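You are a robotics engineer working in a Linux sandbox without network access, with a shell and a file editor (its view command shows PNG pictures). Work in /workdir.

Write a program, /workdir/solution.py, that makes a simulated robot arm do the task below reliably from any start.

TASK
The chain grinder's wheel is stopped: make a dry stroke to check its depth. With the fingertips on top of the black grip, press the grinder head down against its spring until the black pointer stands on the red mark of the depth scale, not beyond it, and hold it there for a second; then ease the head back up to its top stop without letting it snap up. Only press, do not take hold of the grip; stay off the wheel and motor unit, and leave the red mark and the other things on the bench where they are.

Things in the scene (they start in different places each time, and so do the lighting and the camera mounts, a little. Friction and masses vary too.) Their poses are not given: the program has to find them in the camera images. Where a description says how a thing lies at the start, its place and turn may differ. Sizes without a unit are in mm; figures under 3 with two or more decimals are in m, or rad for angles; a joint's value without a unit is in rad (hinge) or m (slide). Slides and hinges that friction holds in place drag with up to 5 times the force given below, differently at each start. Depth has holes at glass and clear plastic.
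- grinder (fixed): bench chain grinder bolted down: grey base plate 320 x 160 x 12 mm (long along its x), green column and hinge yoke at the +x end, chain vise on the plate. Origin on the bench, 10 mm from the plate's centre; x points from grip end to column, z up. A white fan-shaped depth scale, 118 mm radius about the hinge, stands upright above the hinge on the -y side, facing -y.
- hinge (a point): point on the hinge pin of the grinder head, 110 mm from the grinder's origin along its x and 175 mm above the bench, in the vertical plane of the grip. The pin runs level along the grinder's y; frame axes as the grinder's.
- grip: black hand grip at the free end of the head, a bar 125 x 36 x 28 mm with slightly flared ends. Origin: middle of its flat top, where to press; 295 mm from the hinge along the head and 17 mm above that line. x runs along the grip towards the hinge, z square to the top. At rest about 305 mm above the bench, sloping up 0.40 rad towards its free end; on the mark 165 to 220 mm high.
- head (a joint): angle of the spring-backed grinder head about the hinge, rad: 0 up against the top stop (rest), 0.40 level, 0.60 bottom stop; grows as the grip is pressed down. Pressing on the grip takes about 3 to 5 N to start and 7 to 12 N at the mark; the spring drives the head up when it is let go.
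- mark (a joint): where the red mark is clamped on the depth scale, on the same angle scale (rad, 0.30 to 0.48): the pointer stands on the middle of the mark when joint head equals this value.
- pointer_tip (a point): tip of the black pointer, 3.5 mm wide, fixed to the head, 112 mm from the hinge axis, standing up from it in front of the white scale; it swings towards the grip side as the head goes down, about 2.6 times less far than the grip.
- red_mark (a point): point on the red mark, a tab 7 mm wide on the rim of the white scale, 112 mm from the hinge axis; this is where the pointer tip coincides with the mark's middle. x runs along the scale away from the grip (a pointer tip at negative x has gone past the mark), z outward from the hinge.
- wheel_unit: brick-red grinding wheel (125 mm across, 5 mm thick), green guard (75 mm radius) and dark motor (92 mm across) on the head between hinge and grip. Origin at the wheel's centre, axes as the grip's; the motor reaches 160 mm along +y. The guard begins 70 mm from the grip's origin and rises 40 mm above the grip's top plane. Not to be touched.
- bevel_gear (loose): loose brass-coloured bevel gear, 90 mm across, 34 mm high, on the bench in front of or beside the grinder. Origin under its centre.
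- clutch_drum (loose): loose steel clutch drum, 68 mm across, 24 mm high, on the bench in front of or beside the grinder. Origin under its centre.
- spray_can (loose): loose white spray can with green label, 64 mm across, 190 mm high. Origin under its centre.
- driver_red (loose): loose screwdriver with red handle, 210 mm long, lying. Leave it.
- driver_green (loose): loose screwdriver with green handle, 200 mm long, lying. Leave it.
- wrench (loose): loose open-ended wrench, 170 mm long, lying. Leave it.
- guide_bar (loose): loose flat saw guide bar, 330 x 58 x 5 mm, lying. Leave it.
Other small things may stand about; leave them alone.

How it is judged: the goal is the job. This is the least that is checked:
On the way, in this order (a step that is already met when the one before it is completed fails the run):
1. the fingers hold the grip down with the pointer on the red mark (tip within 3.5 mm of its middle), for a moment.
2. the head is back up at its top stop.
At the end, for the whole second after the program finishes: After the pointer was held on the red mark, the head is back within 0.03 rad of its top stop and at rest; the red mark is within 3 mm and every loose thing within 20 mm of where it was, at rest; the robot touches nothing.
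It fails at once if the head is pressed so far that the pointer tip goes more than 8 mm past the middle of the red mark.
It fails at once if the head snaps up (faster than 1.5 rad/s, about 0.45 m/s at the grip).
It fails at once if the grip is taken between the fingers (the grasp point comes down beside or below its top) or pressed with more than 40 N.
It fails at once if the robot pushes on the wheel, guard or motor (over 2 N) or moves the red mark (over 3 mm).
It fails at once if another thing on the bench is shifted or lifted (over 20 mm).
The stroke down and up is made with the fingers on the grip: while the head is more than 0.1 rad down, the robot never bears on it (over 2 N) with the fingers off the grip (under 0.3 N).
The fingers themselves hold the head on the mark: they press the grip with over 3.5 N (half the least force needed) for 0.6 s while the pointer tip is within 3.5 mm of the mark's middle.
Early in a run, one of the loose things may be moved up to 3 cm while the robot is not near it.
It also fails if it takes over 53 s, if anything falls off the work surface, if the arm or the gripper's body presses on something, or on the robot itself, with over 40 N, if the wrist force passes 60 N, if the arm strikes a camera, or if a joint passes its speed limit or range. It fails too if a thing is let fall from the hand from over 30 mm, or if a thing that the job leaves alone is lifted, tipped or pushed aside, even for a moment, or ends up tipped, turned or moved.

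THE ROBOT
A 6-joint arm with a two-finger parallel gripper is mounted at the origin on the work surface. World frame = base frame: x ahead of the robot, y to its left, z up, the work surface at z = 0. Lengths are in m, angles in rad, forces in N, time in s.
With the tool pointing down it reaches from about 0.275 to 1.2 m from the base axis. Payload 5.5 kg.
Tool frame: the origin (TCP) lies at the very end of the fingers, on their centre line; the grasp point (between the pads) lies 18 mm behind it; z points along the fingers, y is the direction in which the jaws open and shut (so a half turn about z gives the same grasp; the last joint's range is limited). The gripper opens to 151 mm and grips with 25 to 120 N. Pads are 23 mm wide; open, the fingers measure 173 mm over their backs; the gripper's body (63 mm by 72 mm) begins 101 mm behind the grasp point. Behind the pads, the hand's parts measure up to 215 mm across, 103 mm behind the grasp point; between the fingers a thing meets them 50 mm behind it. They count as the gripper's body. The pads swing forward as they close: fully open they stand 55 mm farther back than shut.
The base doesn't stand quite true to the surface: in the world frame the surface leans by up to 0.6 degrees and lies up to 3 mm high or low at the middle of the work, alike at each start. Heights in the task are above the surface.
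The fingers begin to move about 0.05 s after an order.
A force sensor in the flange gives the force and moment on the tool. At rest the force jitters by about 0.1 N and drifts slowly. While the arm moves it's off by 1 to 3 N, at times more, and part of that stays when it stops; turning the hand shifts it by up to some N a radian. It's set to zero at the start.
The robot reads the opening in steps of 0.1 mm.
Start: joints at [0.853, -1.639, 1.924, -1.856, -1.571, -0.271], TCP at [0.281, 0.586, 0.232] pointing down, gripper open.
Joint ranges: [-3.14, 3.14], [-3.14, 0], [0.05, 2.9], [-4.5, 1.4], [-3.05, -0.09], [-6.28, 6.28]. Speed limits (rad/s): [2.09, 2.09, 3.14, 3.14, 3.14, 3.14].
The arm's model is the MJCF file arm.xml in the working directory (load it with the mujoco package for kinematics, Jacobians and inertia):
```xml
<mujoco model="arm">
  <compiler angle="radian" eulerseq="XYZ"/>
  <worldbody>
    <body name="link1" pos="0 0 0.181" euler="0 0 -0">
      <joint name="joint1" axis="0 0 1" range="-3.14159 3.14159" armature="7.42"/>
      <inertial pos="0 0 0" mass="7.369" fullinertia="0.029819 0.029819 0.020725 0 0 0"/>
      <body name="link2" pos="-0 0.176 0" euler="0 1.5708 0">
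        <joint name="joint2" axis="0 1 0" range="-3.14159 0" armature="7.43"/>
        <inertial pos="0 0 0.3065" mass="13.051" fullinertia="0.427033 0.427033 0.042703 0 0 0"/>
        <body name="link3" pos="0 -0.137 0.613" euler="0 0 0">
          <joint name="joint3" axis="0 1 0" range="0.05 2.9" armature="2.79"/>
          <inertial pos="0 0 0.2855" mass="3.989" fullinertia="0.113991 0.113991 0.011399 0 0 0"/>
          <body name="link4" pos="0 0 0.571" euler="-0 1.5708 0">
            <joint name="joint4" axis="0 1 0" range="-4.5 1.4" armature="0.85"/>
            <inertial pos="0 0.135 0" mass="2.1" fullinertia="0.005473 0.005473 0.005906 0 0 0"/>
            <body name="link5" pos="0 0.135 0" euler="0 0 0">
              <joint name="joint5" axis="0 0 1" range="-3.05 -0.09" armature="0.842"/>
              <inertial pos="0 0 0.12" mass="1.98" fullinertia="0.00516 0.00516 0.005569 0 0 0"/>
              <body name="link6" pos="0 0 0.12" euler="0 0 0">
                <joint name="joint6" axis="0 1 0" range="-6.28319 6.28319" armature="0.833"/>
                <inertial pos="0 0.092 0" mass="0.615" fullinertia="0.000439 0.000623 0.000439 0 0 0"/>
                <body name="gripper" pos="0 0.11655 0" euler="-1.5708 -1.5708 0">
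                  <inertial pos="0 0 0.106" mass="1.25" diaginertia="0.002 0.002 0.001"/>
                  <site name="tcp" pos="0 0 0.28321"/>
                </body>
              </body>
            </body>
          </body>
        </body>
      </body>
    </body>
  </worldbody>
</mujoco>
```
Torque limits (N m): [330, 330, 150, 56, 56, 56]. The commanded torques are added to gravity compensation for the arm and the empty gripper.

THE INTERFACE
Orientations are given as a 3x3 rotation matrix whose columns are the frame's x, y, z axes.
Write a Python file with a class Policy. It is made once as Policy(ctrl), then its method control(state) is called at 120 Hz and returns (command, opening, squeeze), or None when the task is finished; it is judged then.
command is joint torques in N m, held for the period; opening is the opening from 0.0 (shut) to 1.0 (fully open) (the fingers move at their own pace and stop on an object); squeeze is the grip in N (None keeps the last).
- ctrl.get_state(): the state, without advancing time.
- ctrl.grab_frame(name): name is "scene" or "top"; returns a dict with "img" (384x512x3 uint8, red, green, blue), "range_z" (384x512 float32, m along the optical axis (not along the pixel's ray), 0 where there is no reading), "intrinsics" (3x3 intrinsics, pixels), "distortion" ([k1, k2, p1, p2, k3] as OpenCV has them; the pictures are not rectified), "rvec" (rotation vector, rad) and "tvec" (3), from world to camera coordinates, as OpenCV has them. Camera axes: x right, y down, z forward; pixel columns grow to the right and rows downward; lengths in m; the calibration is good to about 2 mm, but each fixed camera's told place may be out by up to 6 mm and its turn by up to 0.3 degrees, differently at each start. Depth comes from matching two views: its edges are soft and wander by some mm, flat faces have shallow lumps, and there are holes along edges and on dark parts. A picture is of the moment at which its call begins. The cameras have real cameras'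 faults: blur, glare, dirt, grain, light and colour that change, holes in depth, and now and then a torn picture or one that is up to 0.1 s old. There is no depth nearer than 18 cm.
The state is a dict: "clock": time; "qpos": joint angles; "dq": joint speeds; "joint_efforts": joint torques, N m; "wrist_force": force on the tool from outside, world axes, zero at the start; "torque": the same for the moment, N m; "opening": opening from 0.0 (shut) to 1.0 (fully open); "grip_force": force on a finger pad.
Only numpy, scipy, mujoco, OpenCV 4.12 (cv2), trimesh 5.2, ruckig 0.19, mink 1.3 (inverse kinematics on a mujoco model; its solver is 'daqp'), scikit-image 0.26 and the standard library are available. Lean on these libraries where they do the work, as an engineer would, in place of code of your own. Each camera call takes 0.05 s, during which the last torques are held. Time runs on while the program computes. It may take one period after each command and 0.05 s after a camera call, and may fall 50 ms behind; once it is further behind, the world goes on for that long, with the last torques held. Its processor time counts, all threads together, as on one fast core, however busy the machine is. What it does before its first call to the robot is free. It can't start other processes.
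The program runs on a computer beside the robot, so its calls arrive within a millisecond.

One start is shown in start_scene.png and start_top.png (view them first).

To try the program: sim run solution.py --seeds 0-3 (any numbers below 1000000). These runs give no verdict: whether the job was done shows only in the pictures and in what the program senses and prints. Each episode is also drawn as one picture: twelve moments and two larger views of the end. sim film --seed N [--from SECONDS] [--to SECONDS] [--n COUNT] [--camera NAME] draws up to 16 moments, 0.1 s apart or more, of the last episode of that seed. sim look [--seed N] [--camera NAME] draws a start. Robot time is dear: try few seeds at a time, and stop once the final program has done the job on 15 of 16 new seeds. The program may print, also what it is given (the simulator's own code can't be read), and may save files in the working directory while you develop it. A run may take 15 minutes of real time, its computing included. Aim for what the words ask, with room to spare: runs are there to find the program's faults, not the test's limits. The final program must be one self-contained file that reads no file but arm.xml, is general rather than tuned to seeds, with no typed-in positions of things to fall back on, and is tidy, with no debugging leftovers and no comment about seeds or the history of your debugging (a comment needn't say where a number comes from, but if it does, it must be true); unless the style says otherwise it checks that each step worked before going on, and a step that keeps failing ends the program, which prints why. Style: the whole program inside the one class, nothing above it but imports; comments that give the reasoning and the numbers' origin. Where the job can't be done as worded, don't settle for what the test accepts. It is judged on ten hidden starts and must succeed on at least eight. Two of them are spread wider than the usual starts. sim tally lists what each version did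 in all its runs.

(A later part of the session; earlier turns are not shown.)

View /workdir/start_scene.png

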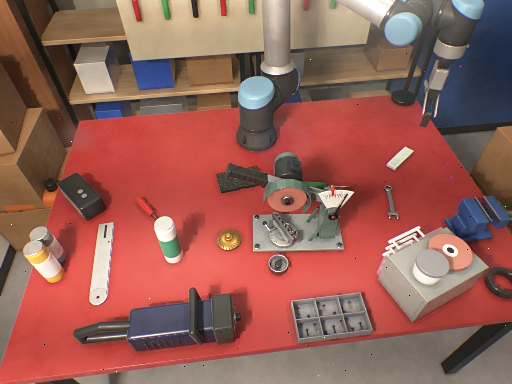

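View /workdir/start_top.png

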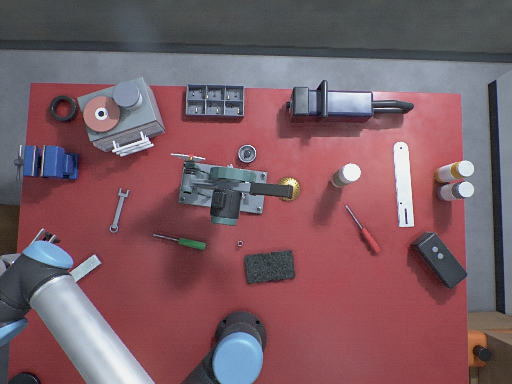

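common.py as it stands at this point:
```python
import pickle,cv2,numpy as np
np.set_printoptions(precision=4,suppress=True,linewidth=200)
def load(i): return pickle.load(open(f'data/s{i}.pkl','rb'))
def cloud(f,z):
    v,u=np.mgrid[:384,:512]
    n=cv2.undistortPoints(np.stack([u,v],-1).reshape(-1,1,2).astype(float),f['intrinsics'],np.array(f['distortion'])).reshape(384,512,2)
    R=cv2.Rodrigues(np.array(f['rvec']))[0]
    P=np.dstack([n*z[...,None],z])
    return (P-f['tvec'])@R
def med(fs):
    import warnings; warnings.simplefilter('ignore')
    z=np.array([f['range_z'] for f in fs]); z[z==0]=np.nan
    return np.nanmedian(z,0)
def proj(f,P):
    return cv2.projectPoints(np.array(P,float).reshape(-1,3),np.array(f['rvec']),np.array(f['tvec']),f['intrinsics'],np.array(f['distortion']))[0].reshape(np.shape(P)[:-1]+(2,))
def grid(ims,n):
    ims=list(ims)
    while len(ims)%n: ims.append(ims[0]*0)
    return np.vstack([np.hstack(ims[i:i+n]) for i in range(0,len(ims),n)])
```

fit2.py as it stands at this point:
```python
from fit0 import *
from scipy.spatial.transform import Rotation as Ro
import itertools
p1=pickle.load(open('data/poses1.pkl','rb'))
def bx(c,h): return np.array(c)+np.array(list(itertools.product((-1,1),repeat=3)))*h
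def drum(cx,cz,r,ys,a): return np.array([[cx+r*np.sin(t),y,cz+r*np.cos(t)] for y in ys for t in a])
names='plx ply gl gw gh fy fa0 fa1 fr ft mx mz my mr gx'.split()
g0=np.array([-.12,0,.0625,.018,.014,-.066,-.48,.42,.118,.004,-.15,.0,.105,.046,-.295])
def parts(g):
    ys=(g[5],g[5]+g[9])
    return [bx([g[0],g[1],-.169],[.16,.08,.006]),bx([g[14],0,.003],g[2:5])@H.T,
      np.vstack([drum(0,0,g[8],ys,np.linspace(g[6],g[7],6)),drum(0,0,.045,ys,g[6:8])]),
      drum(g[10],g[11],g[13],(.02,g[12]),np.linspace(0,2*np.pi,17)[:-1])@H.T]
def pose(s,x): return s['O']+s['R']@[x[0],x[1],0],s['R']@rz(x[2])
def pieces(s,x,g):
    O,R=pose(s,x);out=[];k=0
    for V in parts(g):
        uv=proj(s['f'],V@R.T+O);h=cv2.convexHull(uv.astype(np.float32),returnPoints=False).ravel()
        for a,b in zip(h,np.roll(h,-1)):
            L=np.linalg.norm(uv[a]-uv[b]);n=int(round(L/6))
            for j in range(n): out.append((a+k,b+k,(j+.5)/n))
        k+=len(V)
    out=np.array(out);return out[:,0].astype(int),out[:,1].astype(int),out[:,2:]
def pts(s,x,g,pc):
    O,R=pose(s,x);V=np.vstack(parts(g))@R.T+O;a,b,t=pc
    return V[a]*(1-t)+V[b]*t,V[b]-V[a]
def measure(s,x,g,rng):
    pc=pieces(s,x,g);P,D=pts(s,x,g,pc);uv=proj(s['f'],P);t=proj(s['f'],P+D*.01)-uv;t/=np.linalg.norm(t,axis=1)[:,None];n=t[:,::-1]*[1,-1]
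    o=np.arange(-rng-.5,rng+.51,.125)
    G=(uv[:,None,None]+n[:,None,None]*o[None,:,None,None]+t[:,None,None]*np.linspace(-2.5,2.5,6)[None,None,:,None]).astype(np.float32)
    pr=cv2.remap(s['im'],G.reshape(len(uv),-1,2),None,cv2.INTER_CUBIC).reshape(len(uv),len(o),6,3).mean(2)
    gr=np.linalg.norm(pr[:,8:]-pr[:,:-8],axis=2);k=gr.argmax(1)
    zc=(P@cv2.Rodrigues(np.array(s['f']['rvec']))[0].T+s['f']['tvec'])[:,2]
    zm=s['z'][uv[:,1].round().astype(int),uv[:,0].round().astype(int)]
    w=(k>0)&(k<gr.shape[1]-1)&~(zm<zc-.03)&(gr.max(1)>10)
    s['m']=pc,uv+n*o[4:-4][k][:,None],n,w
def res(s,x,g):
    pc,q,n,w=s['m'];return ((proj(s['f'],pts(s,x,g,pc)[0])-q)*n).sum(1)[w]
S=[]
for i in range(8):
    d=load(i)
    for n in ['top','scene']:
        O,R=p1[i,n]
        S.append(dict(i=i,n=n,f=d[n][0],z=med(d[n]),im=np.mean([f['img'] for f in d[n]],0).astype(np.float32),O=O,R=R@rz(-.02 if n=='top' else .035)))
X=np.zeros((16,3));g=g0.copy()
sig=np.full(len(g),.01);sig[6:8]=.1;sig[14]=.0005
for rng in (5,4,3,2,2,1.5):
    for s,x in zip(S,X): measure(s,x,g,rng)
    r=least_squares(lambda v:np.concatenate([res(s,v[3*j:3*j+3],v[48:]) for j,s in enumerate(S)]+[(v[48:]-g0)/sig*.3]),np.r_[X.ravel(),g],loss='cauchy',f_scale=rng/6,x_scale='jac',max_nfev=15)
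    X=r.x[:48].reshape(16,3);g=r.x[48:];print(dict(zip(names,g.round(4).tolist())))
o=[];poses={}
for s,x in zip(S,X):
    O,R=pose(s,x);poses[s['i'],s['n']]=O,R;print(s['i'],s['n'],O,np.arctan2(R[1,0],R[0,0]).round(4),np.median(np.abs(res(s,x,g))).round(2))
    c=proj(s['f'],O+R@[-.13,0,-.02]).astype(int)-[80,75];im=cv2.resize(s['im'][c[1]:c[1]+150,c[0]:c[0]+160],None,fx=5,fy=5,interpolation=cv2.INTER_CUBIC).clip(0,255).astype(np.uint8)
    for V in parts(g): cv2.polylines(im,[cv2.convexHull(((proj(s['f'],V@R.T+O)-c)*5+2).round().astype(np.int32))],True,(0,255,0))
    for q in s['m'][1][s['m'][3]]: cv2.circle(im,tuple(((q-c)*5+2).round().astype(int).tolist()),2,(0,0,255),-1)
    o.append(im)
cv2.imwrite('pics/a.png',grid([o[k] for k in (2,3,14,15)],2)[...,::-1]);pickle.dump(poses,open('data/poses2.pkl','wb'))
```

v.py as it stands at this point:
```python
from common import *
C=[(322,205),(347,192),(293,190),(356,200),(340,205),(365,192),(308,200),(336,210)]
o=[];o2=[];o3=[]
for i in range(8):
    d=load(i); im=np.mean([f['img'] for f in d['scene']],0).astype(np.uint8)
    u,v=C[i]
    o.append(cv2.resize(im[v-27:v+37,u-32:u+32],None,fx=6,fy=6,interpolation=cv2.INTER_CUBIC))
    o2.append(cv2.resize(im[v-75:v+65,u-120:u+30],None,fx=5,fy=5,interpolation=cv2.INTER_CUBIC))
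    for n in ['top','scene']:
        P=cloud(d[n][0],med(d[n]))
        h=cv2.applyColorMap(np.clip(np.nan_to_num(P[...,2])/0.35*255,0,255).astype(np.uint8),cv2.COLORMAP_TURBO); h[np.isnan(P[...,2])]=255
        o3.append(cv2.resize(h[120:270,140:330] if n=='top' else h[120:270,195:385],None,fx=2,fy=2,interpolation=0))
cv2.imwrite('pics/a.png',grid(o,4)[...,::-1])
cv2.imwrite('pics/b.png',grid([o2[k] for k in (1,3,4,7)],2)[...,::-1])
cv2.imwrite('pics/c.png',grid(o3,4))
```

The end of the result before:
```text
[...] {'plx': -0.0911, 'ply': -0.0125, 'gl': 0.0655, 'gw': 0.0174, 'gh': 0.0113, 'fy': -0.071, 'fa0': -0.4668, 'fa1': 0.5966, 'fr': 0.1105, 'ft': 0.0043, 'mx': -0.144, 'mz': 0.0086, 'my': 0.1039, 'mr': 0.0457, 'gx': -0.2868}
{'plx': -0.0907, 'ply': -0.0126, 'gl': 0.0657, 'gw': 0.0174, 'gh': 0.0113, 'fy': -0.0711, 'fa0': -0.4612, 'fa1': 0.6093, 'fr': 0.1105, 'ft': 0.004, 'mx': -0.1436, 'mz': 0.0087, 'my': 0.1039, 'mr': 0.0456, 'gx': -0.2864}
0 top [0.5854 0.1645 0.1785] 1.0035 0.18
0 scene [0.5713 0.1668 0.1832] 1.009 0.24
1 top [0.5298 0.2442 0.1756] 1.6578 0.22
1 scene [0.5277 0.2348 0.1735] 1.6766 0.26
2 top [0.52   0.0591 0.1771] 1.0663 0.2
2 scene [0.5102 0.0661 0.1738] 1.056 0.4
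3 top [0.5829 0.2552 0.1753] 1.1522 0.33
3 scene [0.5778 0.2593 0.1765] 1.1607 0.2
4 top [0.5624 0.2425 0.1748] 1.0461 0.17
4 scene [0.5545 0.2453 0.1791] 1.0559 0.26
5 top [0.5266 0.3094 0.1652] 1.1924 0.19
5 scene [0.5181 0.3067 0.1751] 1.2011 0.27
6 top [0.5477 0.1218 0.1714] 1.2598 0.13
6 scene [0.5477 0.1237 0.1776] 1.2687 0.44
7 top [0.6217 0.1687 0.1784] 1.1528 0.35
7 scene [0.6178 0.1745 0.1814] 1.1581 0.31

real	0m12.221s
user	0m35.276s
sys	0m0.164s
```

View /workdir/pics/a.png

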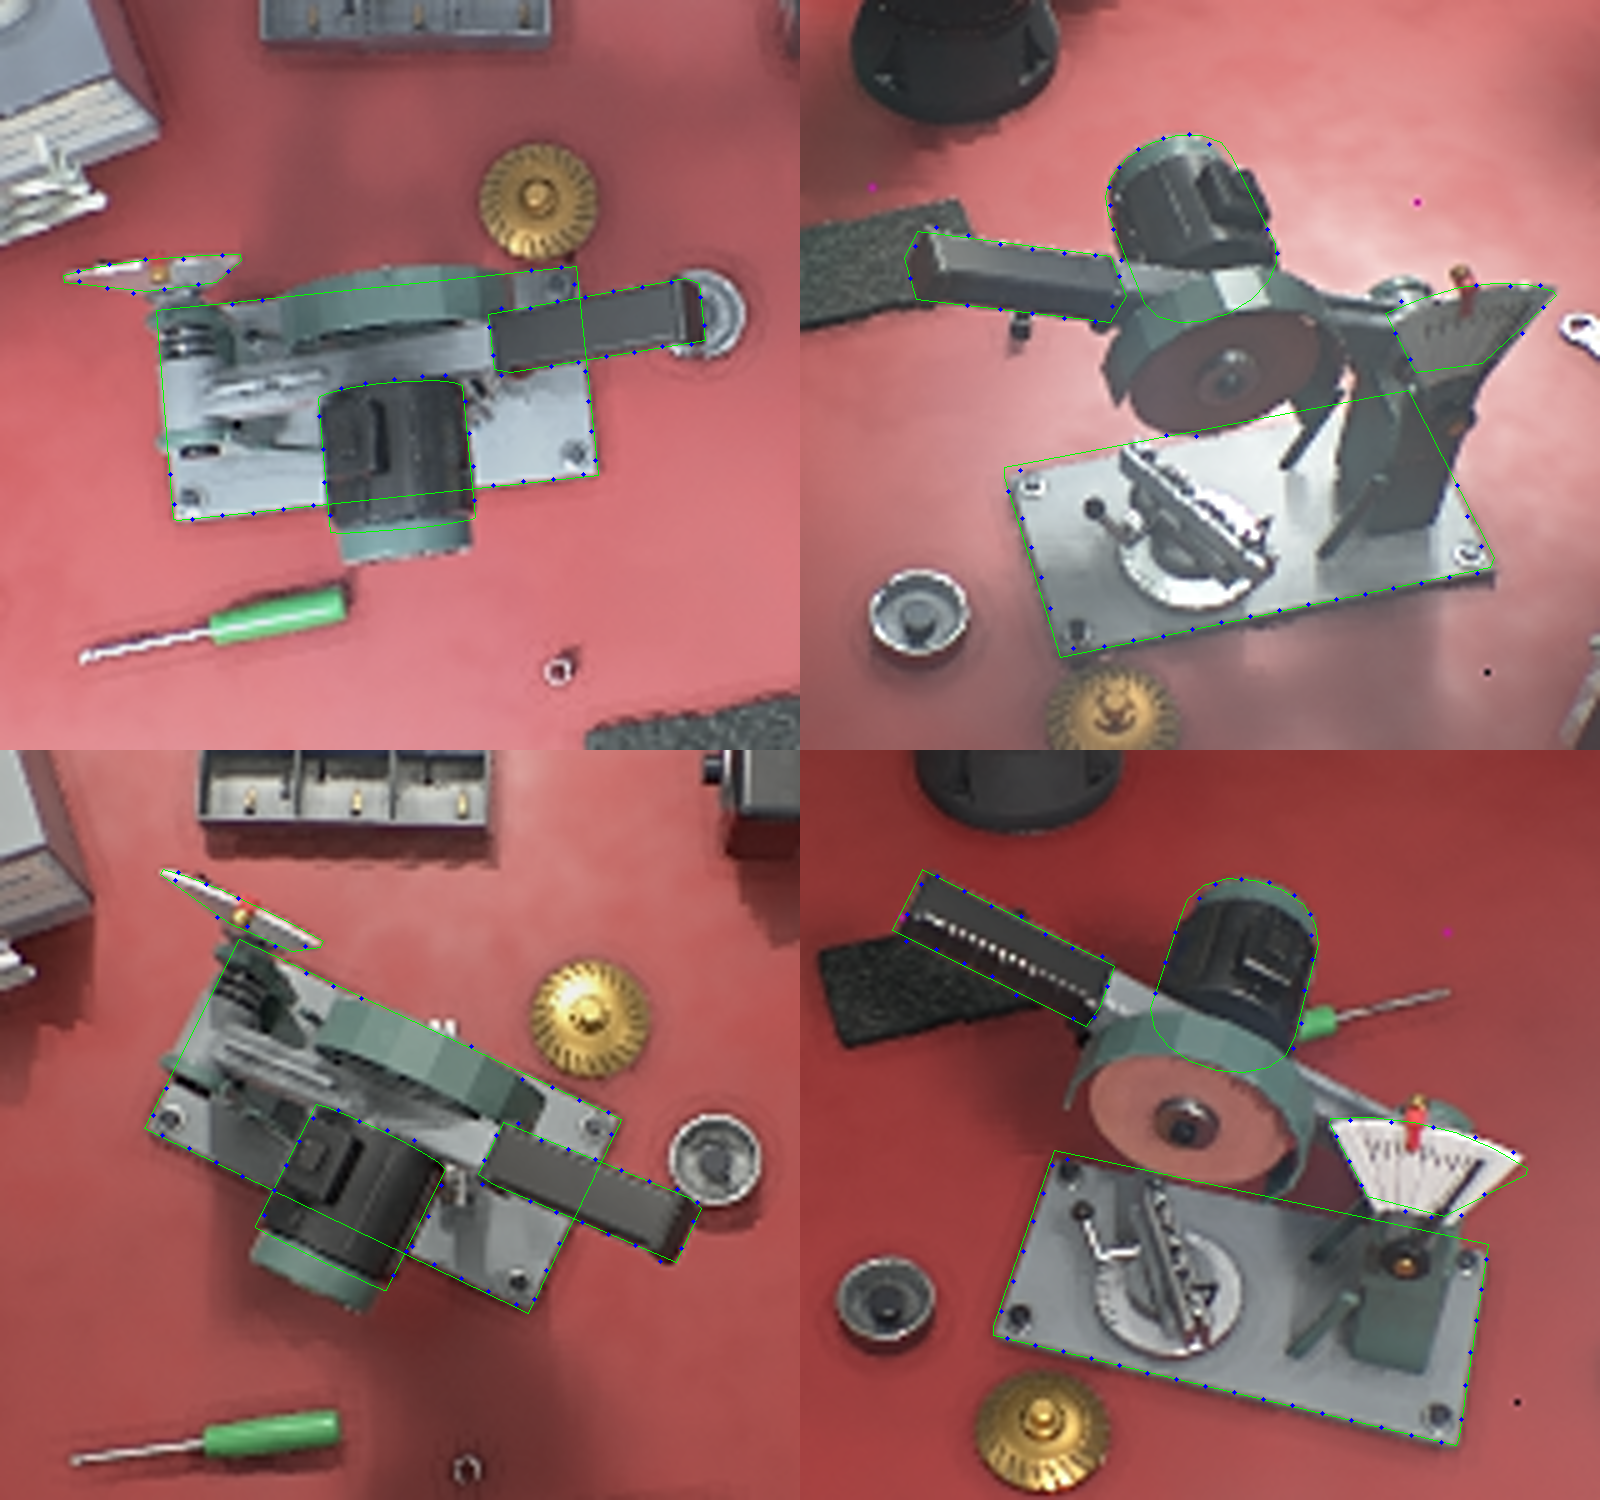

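```bash
cd /workdir; export OMP_NUM_THREADS=1; python3 - <<'E'
s=open('fit2.py').read()
s=s.replace("mr gx'","mr gx cy cr'").replace("g0=np.array([-.12,0,.0625,.018,.014,-.066,-.48,.42,.118,.004,-.15,.0,.105,.046,-.295])","g0=np.array([-.1,-.012,.065,.018,.013,-.069,-.5,.5,.118,.004,-.152,.008,.104,.046,-.295,.123,.042])")
s=s.replace("drum(g[10],g[11],g[13],(.02,g[12]),np.linspace(0,2*np.pi,17)[:-1])@H.T]","np.vstack([drum(g[10],g[11],g[13],(.02,g[12]),np.linspace(0,2*np.pi,17)[:-1]),drum(g[10],g[11],g[16],(g[15],),np.linspace(0,2*np.pi,17)[:-1])])@H.T]")
s=s.replace("sig[14]=.0005","sig[[0,14,12]]=.00001;sig[[8,9]]=.0001")
open('fit2.py','w').write(s)
E
python3 fit2.py; cat > v.py <<'E'
from common import *
poses=pickle.load(open('data/poses2.pkl','rb'));o=[];o2=[]
for i in range(8):
    d=load(i);im=np.mean([f['img'] for f in d['scene']],0).astype(np.float32)
    Z,X=np.mgrid[.16:-.04:500j,-.1:.1:500j];O,R=poses[i,'scene']
    uv=proj(d['scene'][0],np.dstack([X,X*0-.07,Z])@R.T+O).astype(np.float32)
    o.append(cv2.remap(im,uv[...,0],uv[...,1],cv2.INTER_CUBIC).clip(0,255))
    u,v=proj(d['scene'][0],O+R@[0,-.07,.08]).astype(int)
    o2.append(cv2.resize(im[v-20:v+22,u-21:u+21],None,fx=12,fy=12,interpolation=0))
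    f=d['scene'][0];C=(-cv2.Rodrigues(np.array(f['rvec']))[0].T@f['tvec']-O)@R-[0,-.07,.11];print(i,C/-C[1])
o.append(np.mean(o,0))
for t in o:
    cv2.circle(t,(250,400),295,(0,255,0));cv2.circle(t,(250,400),2,(0,255,0))
    for a in (-.5,.3,.5): cv2.line(t,(250,400),(int(250+330*np.sin(a)),int(400-330*np.cos(a))),(0,255,0))
cv2.imwrite('pics/b.png',grid(o,3)[...,::-1].astype(np.uint8));cv2.imwrite('pics/c.png',grid(o2,3)[...,::-1].astype(np.uint8))
E
python3 v.py
```

View /workdir/pics/b.png

View /workdir/pics/c.png

```text
{'plx': -0.1, 'ply': -0.0119, 'gl': 0.0647, 'gw': 0.0175, 'gh': 0.0109, 'fy': -0.0709, 'fa0': -0.5541, 'fa1': 0.4696, 'fr': 0.1121, 'ft': 0.004, 'mx': -0.1493, 'mz': -0.0001, 'my': 0.104, 'mr': 0.0464, 'gx': -0.295, 'cy': 0.1236, 'cr': 0.0377}
{'plx': -0.1, 'ply': -0.0116, 'gl': 0.0645, 'gw': 0.0176, 'gh': 0.0109, 'fy': -0.0692, 'fa0': -0.572, 'fa1': 0.4762, 'fr': 0.118, 'ft': -0.0043, 'mx': -0.1488, 'mz': -0.002, 'my': 0.104, 'mr': 0.0465, 'gx': -0.295, 'cy': 0.1239, 'cr': 0.0385}
{'plx': -0.1, 'ply': -0.0118, 'gl': 0.0646, 'gw': 0.0175, 'gh': 0.0109, 'fy': -0.0734, 'fa0': -0.5732, 'fa1': 0.4858, 'fr': 0.118, 'ft': 0.004, 'mx': -0.1488, 'mz': -0.0016, 'my': 0.104, 'mr': 0.0465, 'gx': -0.295, 'cy': 0.1239, 'cr': 0.0382}
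{'plx': -0.1, 'ply': -0.012, 'gl': 0.0649, 'gw': 0.0175, 'gh': 0.011, 'fy': -0.0704, 'fa0': -0.5532, 'fa1': 0.4906, 'fr': 0.1111, 'ft': 0.004, 'mx': -0.1484, 'mz': -0.0017, 'my': 0.104, 'mr': 0.0465, 'gx': -0.295, 'cy': 0.1236, 'cr': 0.0382}
{'plx': -0.1, 'ply': -0.012, 'gl': 0.065, 'gw': 0.0174, 'gh': 0.0114, 'fy': -0.0702, 'fa0': -0.5565, 'fa1': 0.4949, 'fr': 0.1112, 'ft': 0.004, 'mx': -0.1484, 'mz': -0.0015, 'my': 0.104, 'mr': 0.0466, 'gx': -0.295, 'cy': 0.1235, 'cr': 0.038}
{'plx': -0.1, 'ply': -0.0122, 'gl': 0.065, 'gw': 0.0173, 'gh': 0.0117, 'fy': -0.0704, 'fa0': -0.5598, 'fa1': 0.4964, 'fr': 0.1111, 'ft': 0.004, 'mx': -0.1481, 'mz': -0.0022, 'my': 0.104, 'mr': 0.0466, 'gx': -0.295, 'cy': 0.1234, 'cr': 0.0385}
0 top [0.5903 0.1714 0.1785] 1.0022 0.23
0 scene [0.5768 0.1751 0.1832] 1.0194 0.33
1 top [0.5296 0.2527 0.1757] 1.6549 0.26
1 scene [0.5283 0.2461 0.1736] 1.686 0.52
2 top [0.525  0.0668 0.1771] 1.0648 0.14
2 scene [0.5118 0.0742 0.1738] 1.0728 0.27
3 top [0.5864 0.2625 0.1753] 1.1519 0.31
3 scene [0.582  0.2677 0.1765] 1.1698 0.36
4 top [0.5674 0.2499 0.1748] 1.0444 0.22
4 scene [0.5594 0.2533 0.1792] 1.0667 0.25
5 top [0.5301 0.3173 0.1653] 1.1915 0.27
5 scene [0.522  0.314  0.1751] 1.2027 0.3
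6 top [0.5509 0.1303 0.1713] 1.258 0.18
6 scene [0.549  0.133  0.1776] 1.2855 0.38
7 top [0.6254 0.1761 0.1784] 1.1508 0.34
7 scene [0.6216 0.1824 0.1814] 1.1596 0.17
0 [ 0.1773 -1.      1.2004]
1 [-0.7246 -1.      1.2289]
2 [ 0.2998 -1.      1.1351]
3 [-0.1077 -1.      1.0777]
4 [ 0.0633 -1.      1.0797]
5 [-0.1699 -1.      1.0112]
6 [-0.0574 -1.      1.1398]
7 [-0.043  -1.      1.1876]
```

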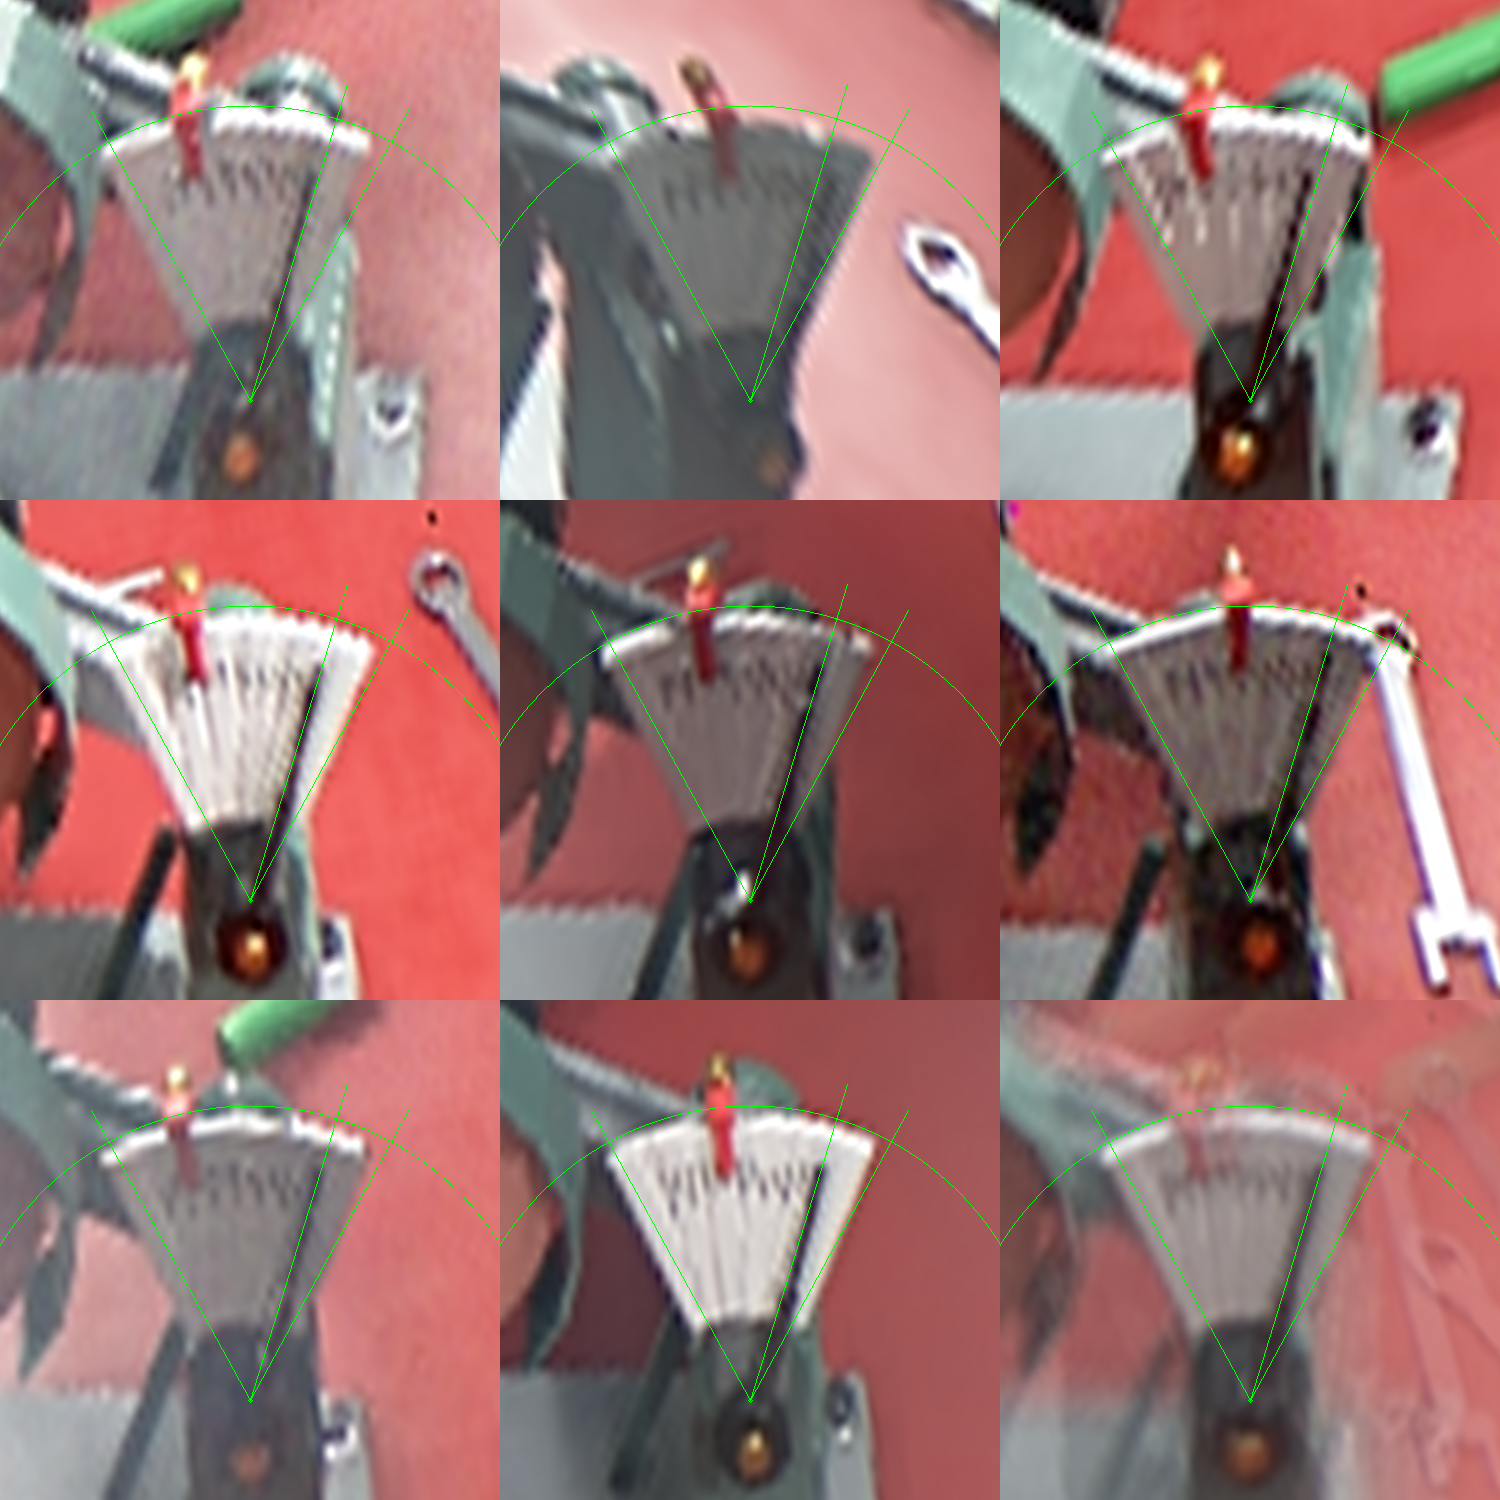

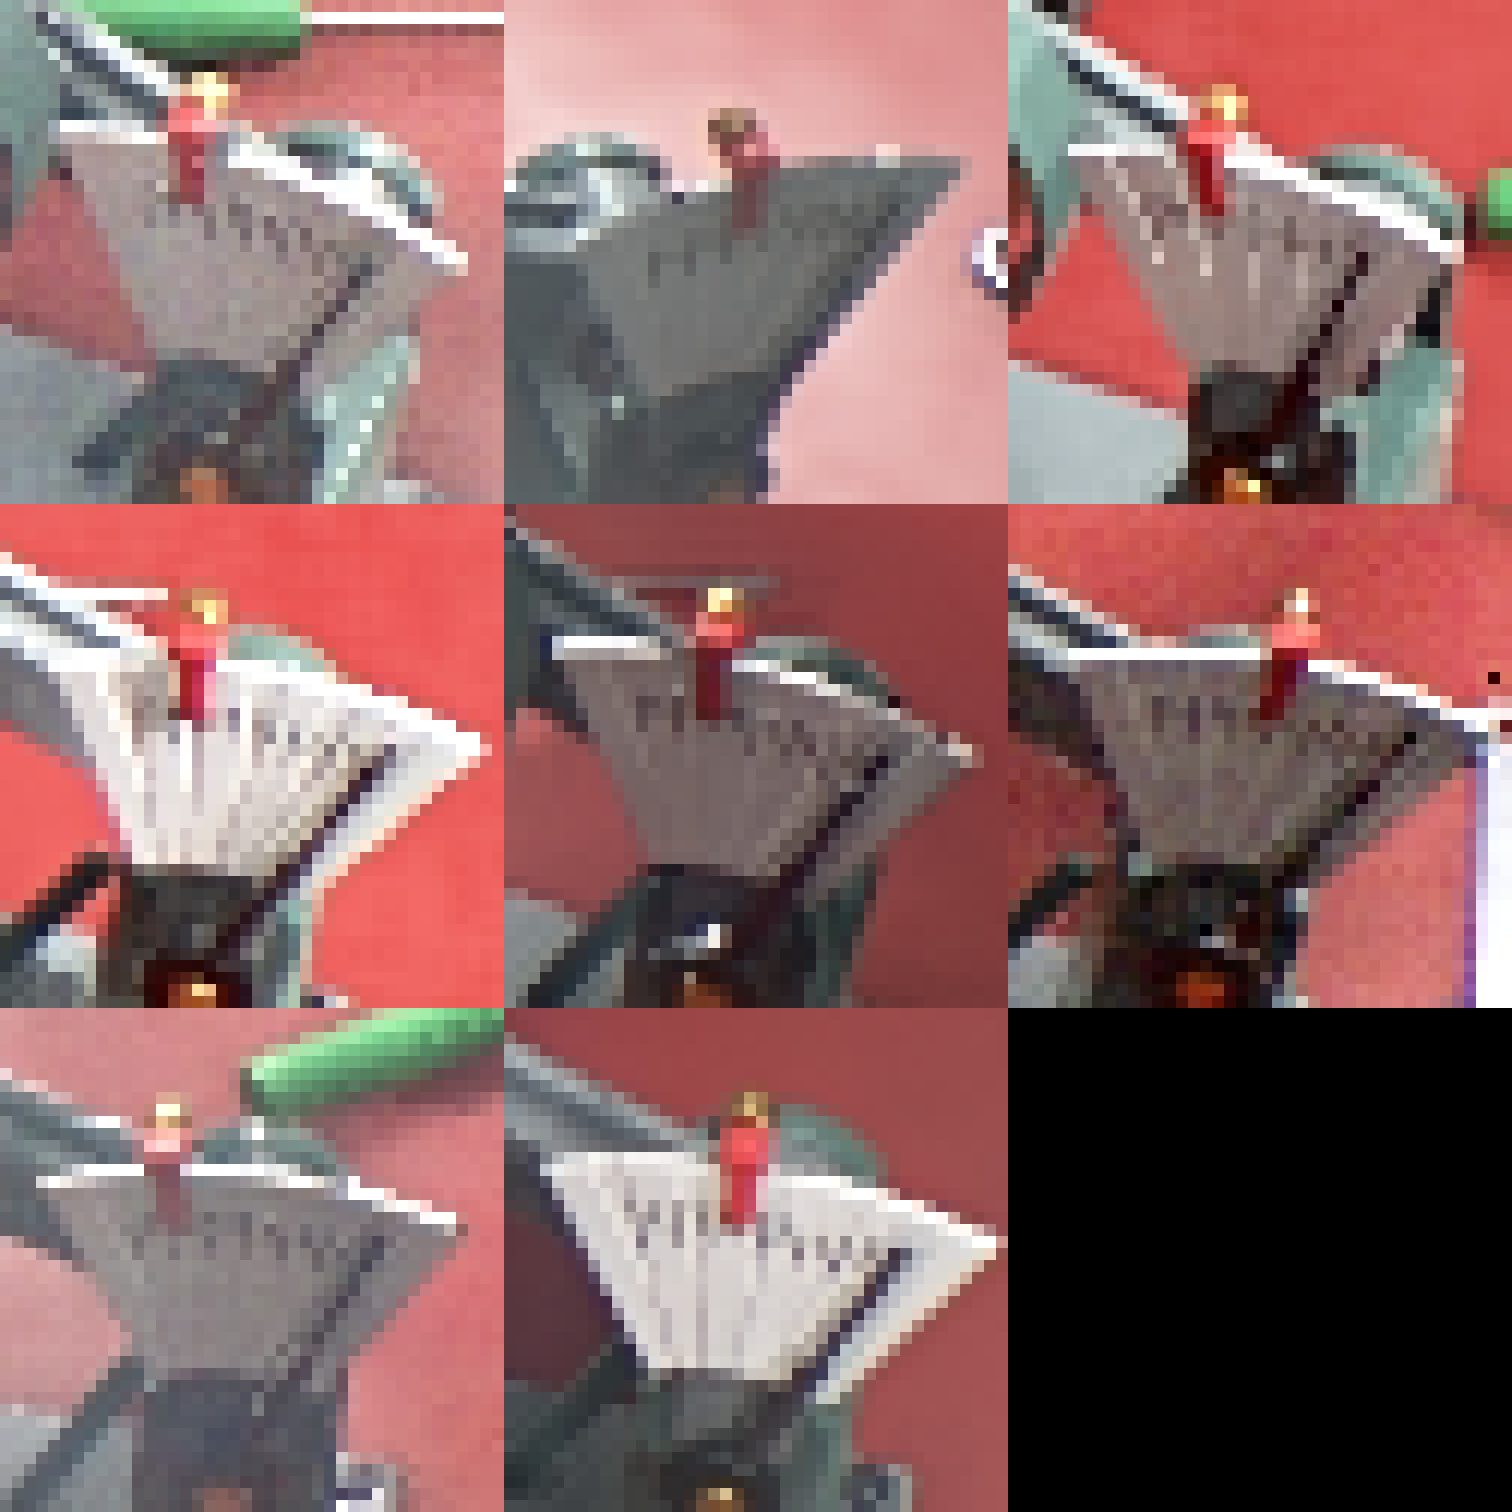

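```bash
cd /workdir; export OMP_NUM_THREADS=1; python3 - <<'E'
s=open('fit2.py').read()
s=s.replace("bx([g[0],g[1],-.169],[.16,.08,.006])","bx([g[0],g[1],-.163],[.16,.08,.0])")
s=s.replace("-.069,-.5,.5,.118,.004,-.152,.008,.104,.046,-.295,.123,.042","-.070,-.52,.48,.118,.004,-.15,.003,.104,.046,-.295,.123,.04")
s=s.replace("sig[[8,9]]=.0001","free=np.ones(len(g));free[[0,14,12,8,9]]=0")
s=s.replace("res(s,v[3*j:3*j+3],v[48:]) for","res(s,v[3*j:3*j+3],g0+free*(v[48:]-g0)) for").replace("g=r.x[48:];","g=g0+free*(r.x[48:]-g0);")
open('fit2.py','w').write(s)
E
python3 fit2.py; python3 v.py
```

View /workdir/pics/b.png

View /workdir/pics/a.png

```text
{'plx': -0.1, 'ply': -0.0135, 'gl': 0.0648, 'gw': 0.0175, 'gh': 0.0107, 'fy': -0.071, 'fa0': -0.5157, 'fa1': 0.4291, 'fr': 0.118, 'ft': 0.004, 'mx': -0.1514, 'mz': 0.0031, 'my': 0.104, 'mr': 0.0463, 'gx': -0.295, 'cy': 0.1225, 'cr': 0.0373}
{'plx': -0.1, 'ply': -0.0135, 'gl': 0.0648, 'gw': 0.0175, 'gh': 0.0109, 'fy': -0.0709, 'fa0': -0.5144, 'fa1': 0.4248, 'fr': 0.118, 'ft': 0.004, 'mx': -0.151, 'mz': 0.0022, 'my': 0.104, 'mr': 0.0464, 'gx': -0.295, 'cy': 0.1224, 'cr': 0.0381}
{'plx': -0.1, 'ply': -0.0135, 'gl': 0.0649, 'gw': 0.0175, 'gh': 0.0108, 'fy': -0.0708, 'fa0': -0.5122, 'fa1': 0.4294, 'fr': 0.118, 'ft': 0.004, 'mx': -0.1509, 'mz': 0.0025, 'my': 0.104, 'mr': 0.0464, 'gx': -0.295, 'cy': 0.1224, 'cr': 0.038}
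{'plx': -0.1, 'ply': -0.0141, 'gl': 0.0652, 'gw': 0.0176, 'gh': 0.0105, 'fy': -0.0714, 'fa0': -0.5098, 'fa1': 0.4358, 'fr': 0.118, 'ft': 0.004, 'mx': -0.1507, 'mz': 0.0027, 'my': 0.104, 'mr': 0.0464, 'gx': -0.295, 'cy': 0.1219, 'cr': 0.038}
{'plx': -0.1, 'ply': -0.014, 'gl': 0.0653, 'gw': 0.0175, 'gh': 0.0106, 'fy': -0.0713, 'fa0': -0.5105, 'fa1': 0.4371, 'fr': 0.118, 'ft': 0.004, 'mx': -0.1505, 'mz': 0.0024, 'my': 0.104, 'mr': 0.0464, 'gx': -0.295, 'cy': 0.122, 'cr': 0.0381}
{'plx': -0.1, 'ply': -0.0144, 'gl': 0.0655, 'gw': 0.0176, 'gh': 0.0102, 'fy': -0.0718, 'fa0': -0.508, 'fa1': 0.439, 'fr': 0.118, 'ft': 0.004, 'mx': -0.1504, 'mz': 0.0025, 'my': 0.104, 'mr': 0.0466, 'gx': -0.295, 'cy': 0.1216, 'cr': 0.0383}
0 top [0.5885 0.1726 0.1785] 1.0065 0.16
0 scene [0.5816 0.1729 0.1832] 1.004 0.32
1 top [0.5265 0.2524 0.1756] 1.6644 0.17
1 scene [0.5332 0.2437 0.1736] 1.6693 0.33
2 top [0.5231 0.068  0.1771] 1.0639 0.23
2 scene [0.5174 0.0731 0.1739] 1.0632 0.2
3 top [0.5844 0.2634 0.1753] 1.1499 0.33
3 scene [0.5873 0.2651 0.1766] 1.1551 0.14
4 top [0.5651 0.25   0.1748] 1.0505 0.2
4 scene [0.5643 0.2506 0.1792] 1.0523 0.25
5 top [0.5279 0.3175 0.1652] 1.1943 0.23
5 scene [0.5278 0.3122 0.1751] 1.1916 0.23
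6 top [0.5486 0.1308 0.1713] 1.2643 0.15
6 scene [0.5552 0.1307 0.1777] 1.2641 0.24
7 top [0.6228 0.1773 0.1784] 1.1593 0.27
7 scene [0.6264 0.1807 0.1814] 1.1562 0.16
0 [ 0.1952 -1.      1.2128]
1 [-0.6984 -1.      1.2229]
2 [ 0.311  -1.      1.1469]
3 [-0.092  -1.      1.0843]
4 [ 0.0795 -1.      1.0886]
5 [-0.1592 -1.      1.0167]
6 [-0.0337 -1.      1.149 ]
7 [-0.0402 -1.      1.1963]
```

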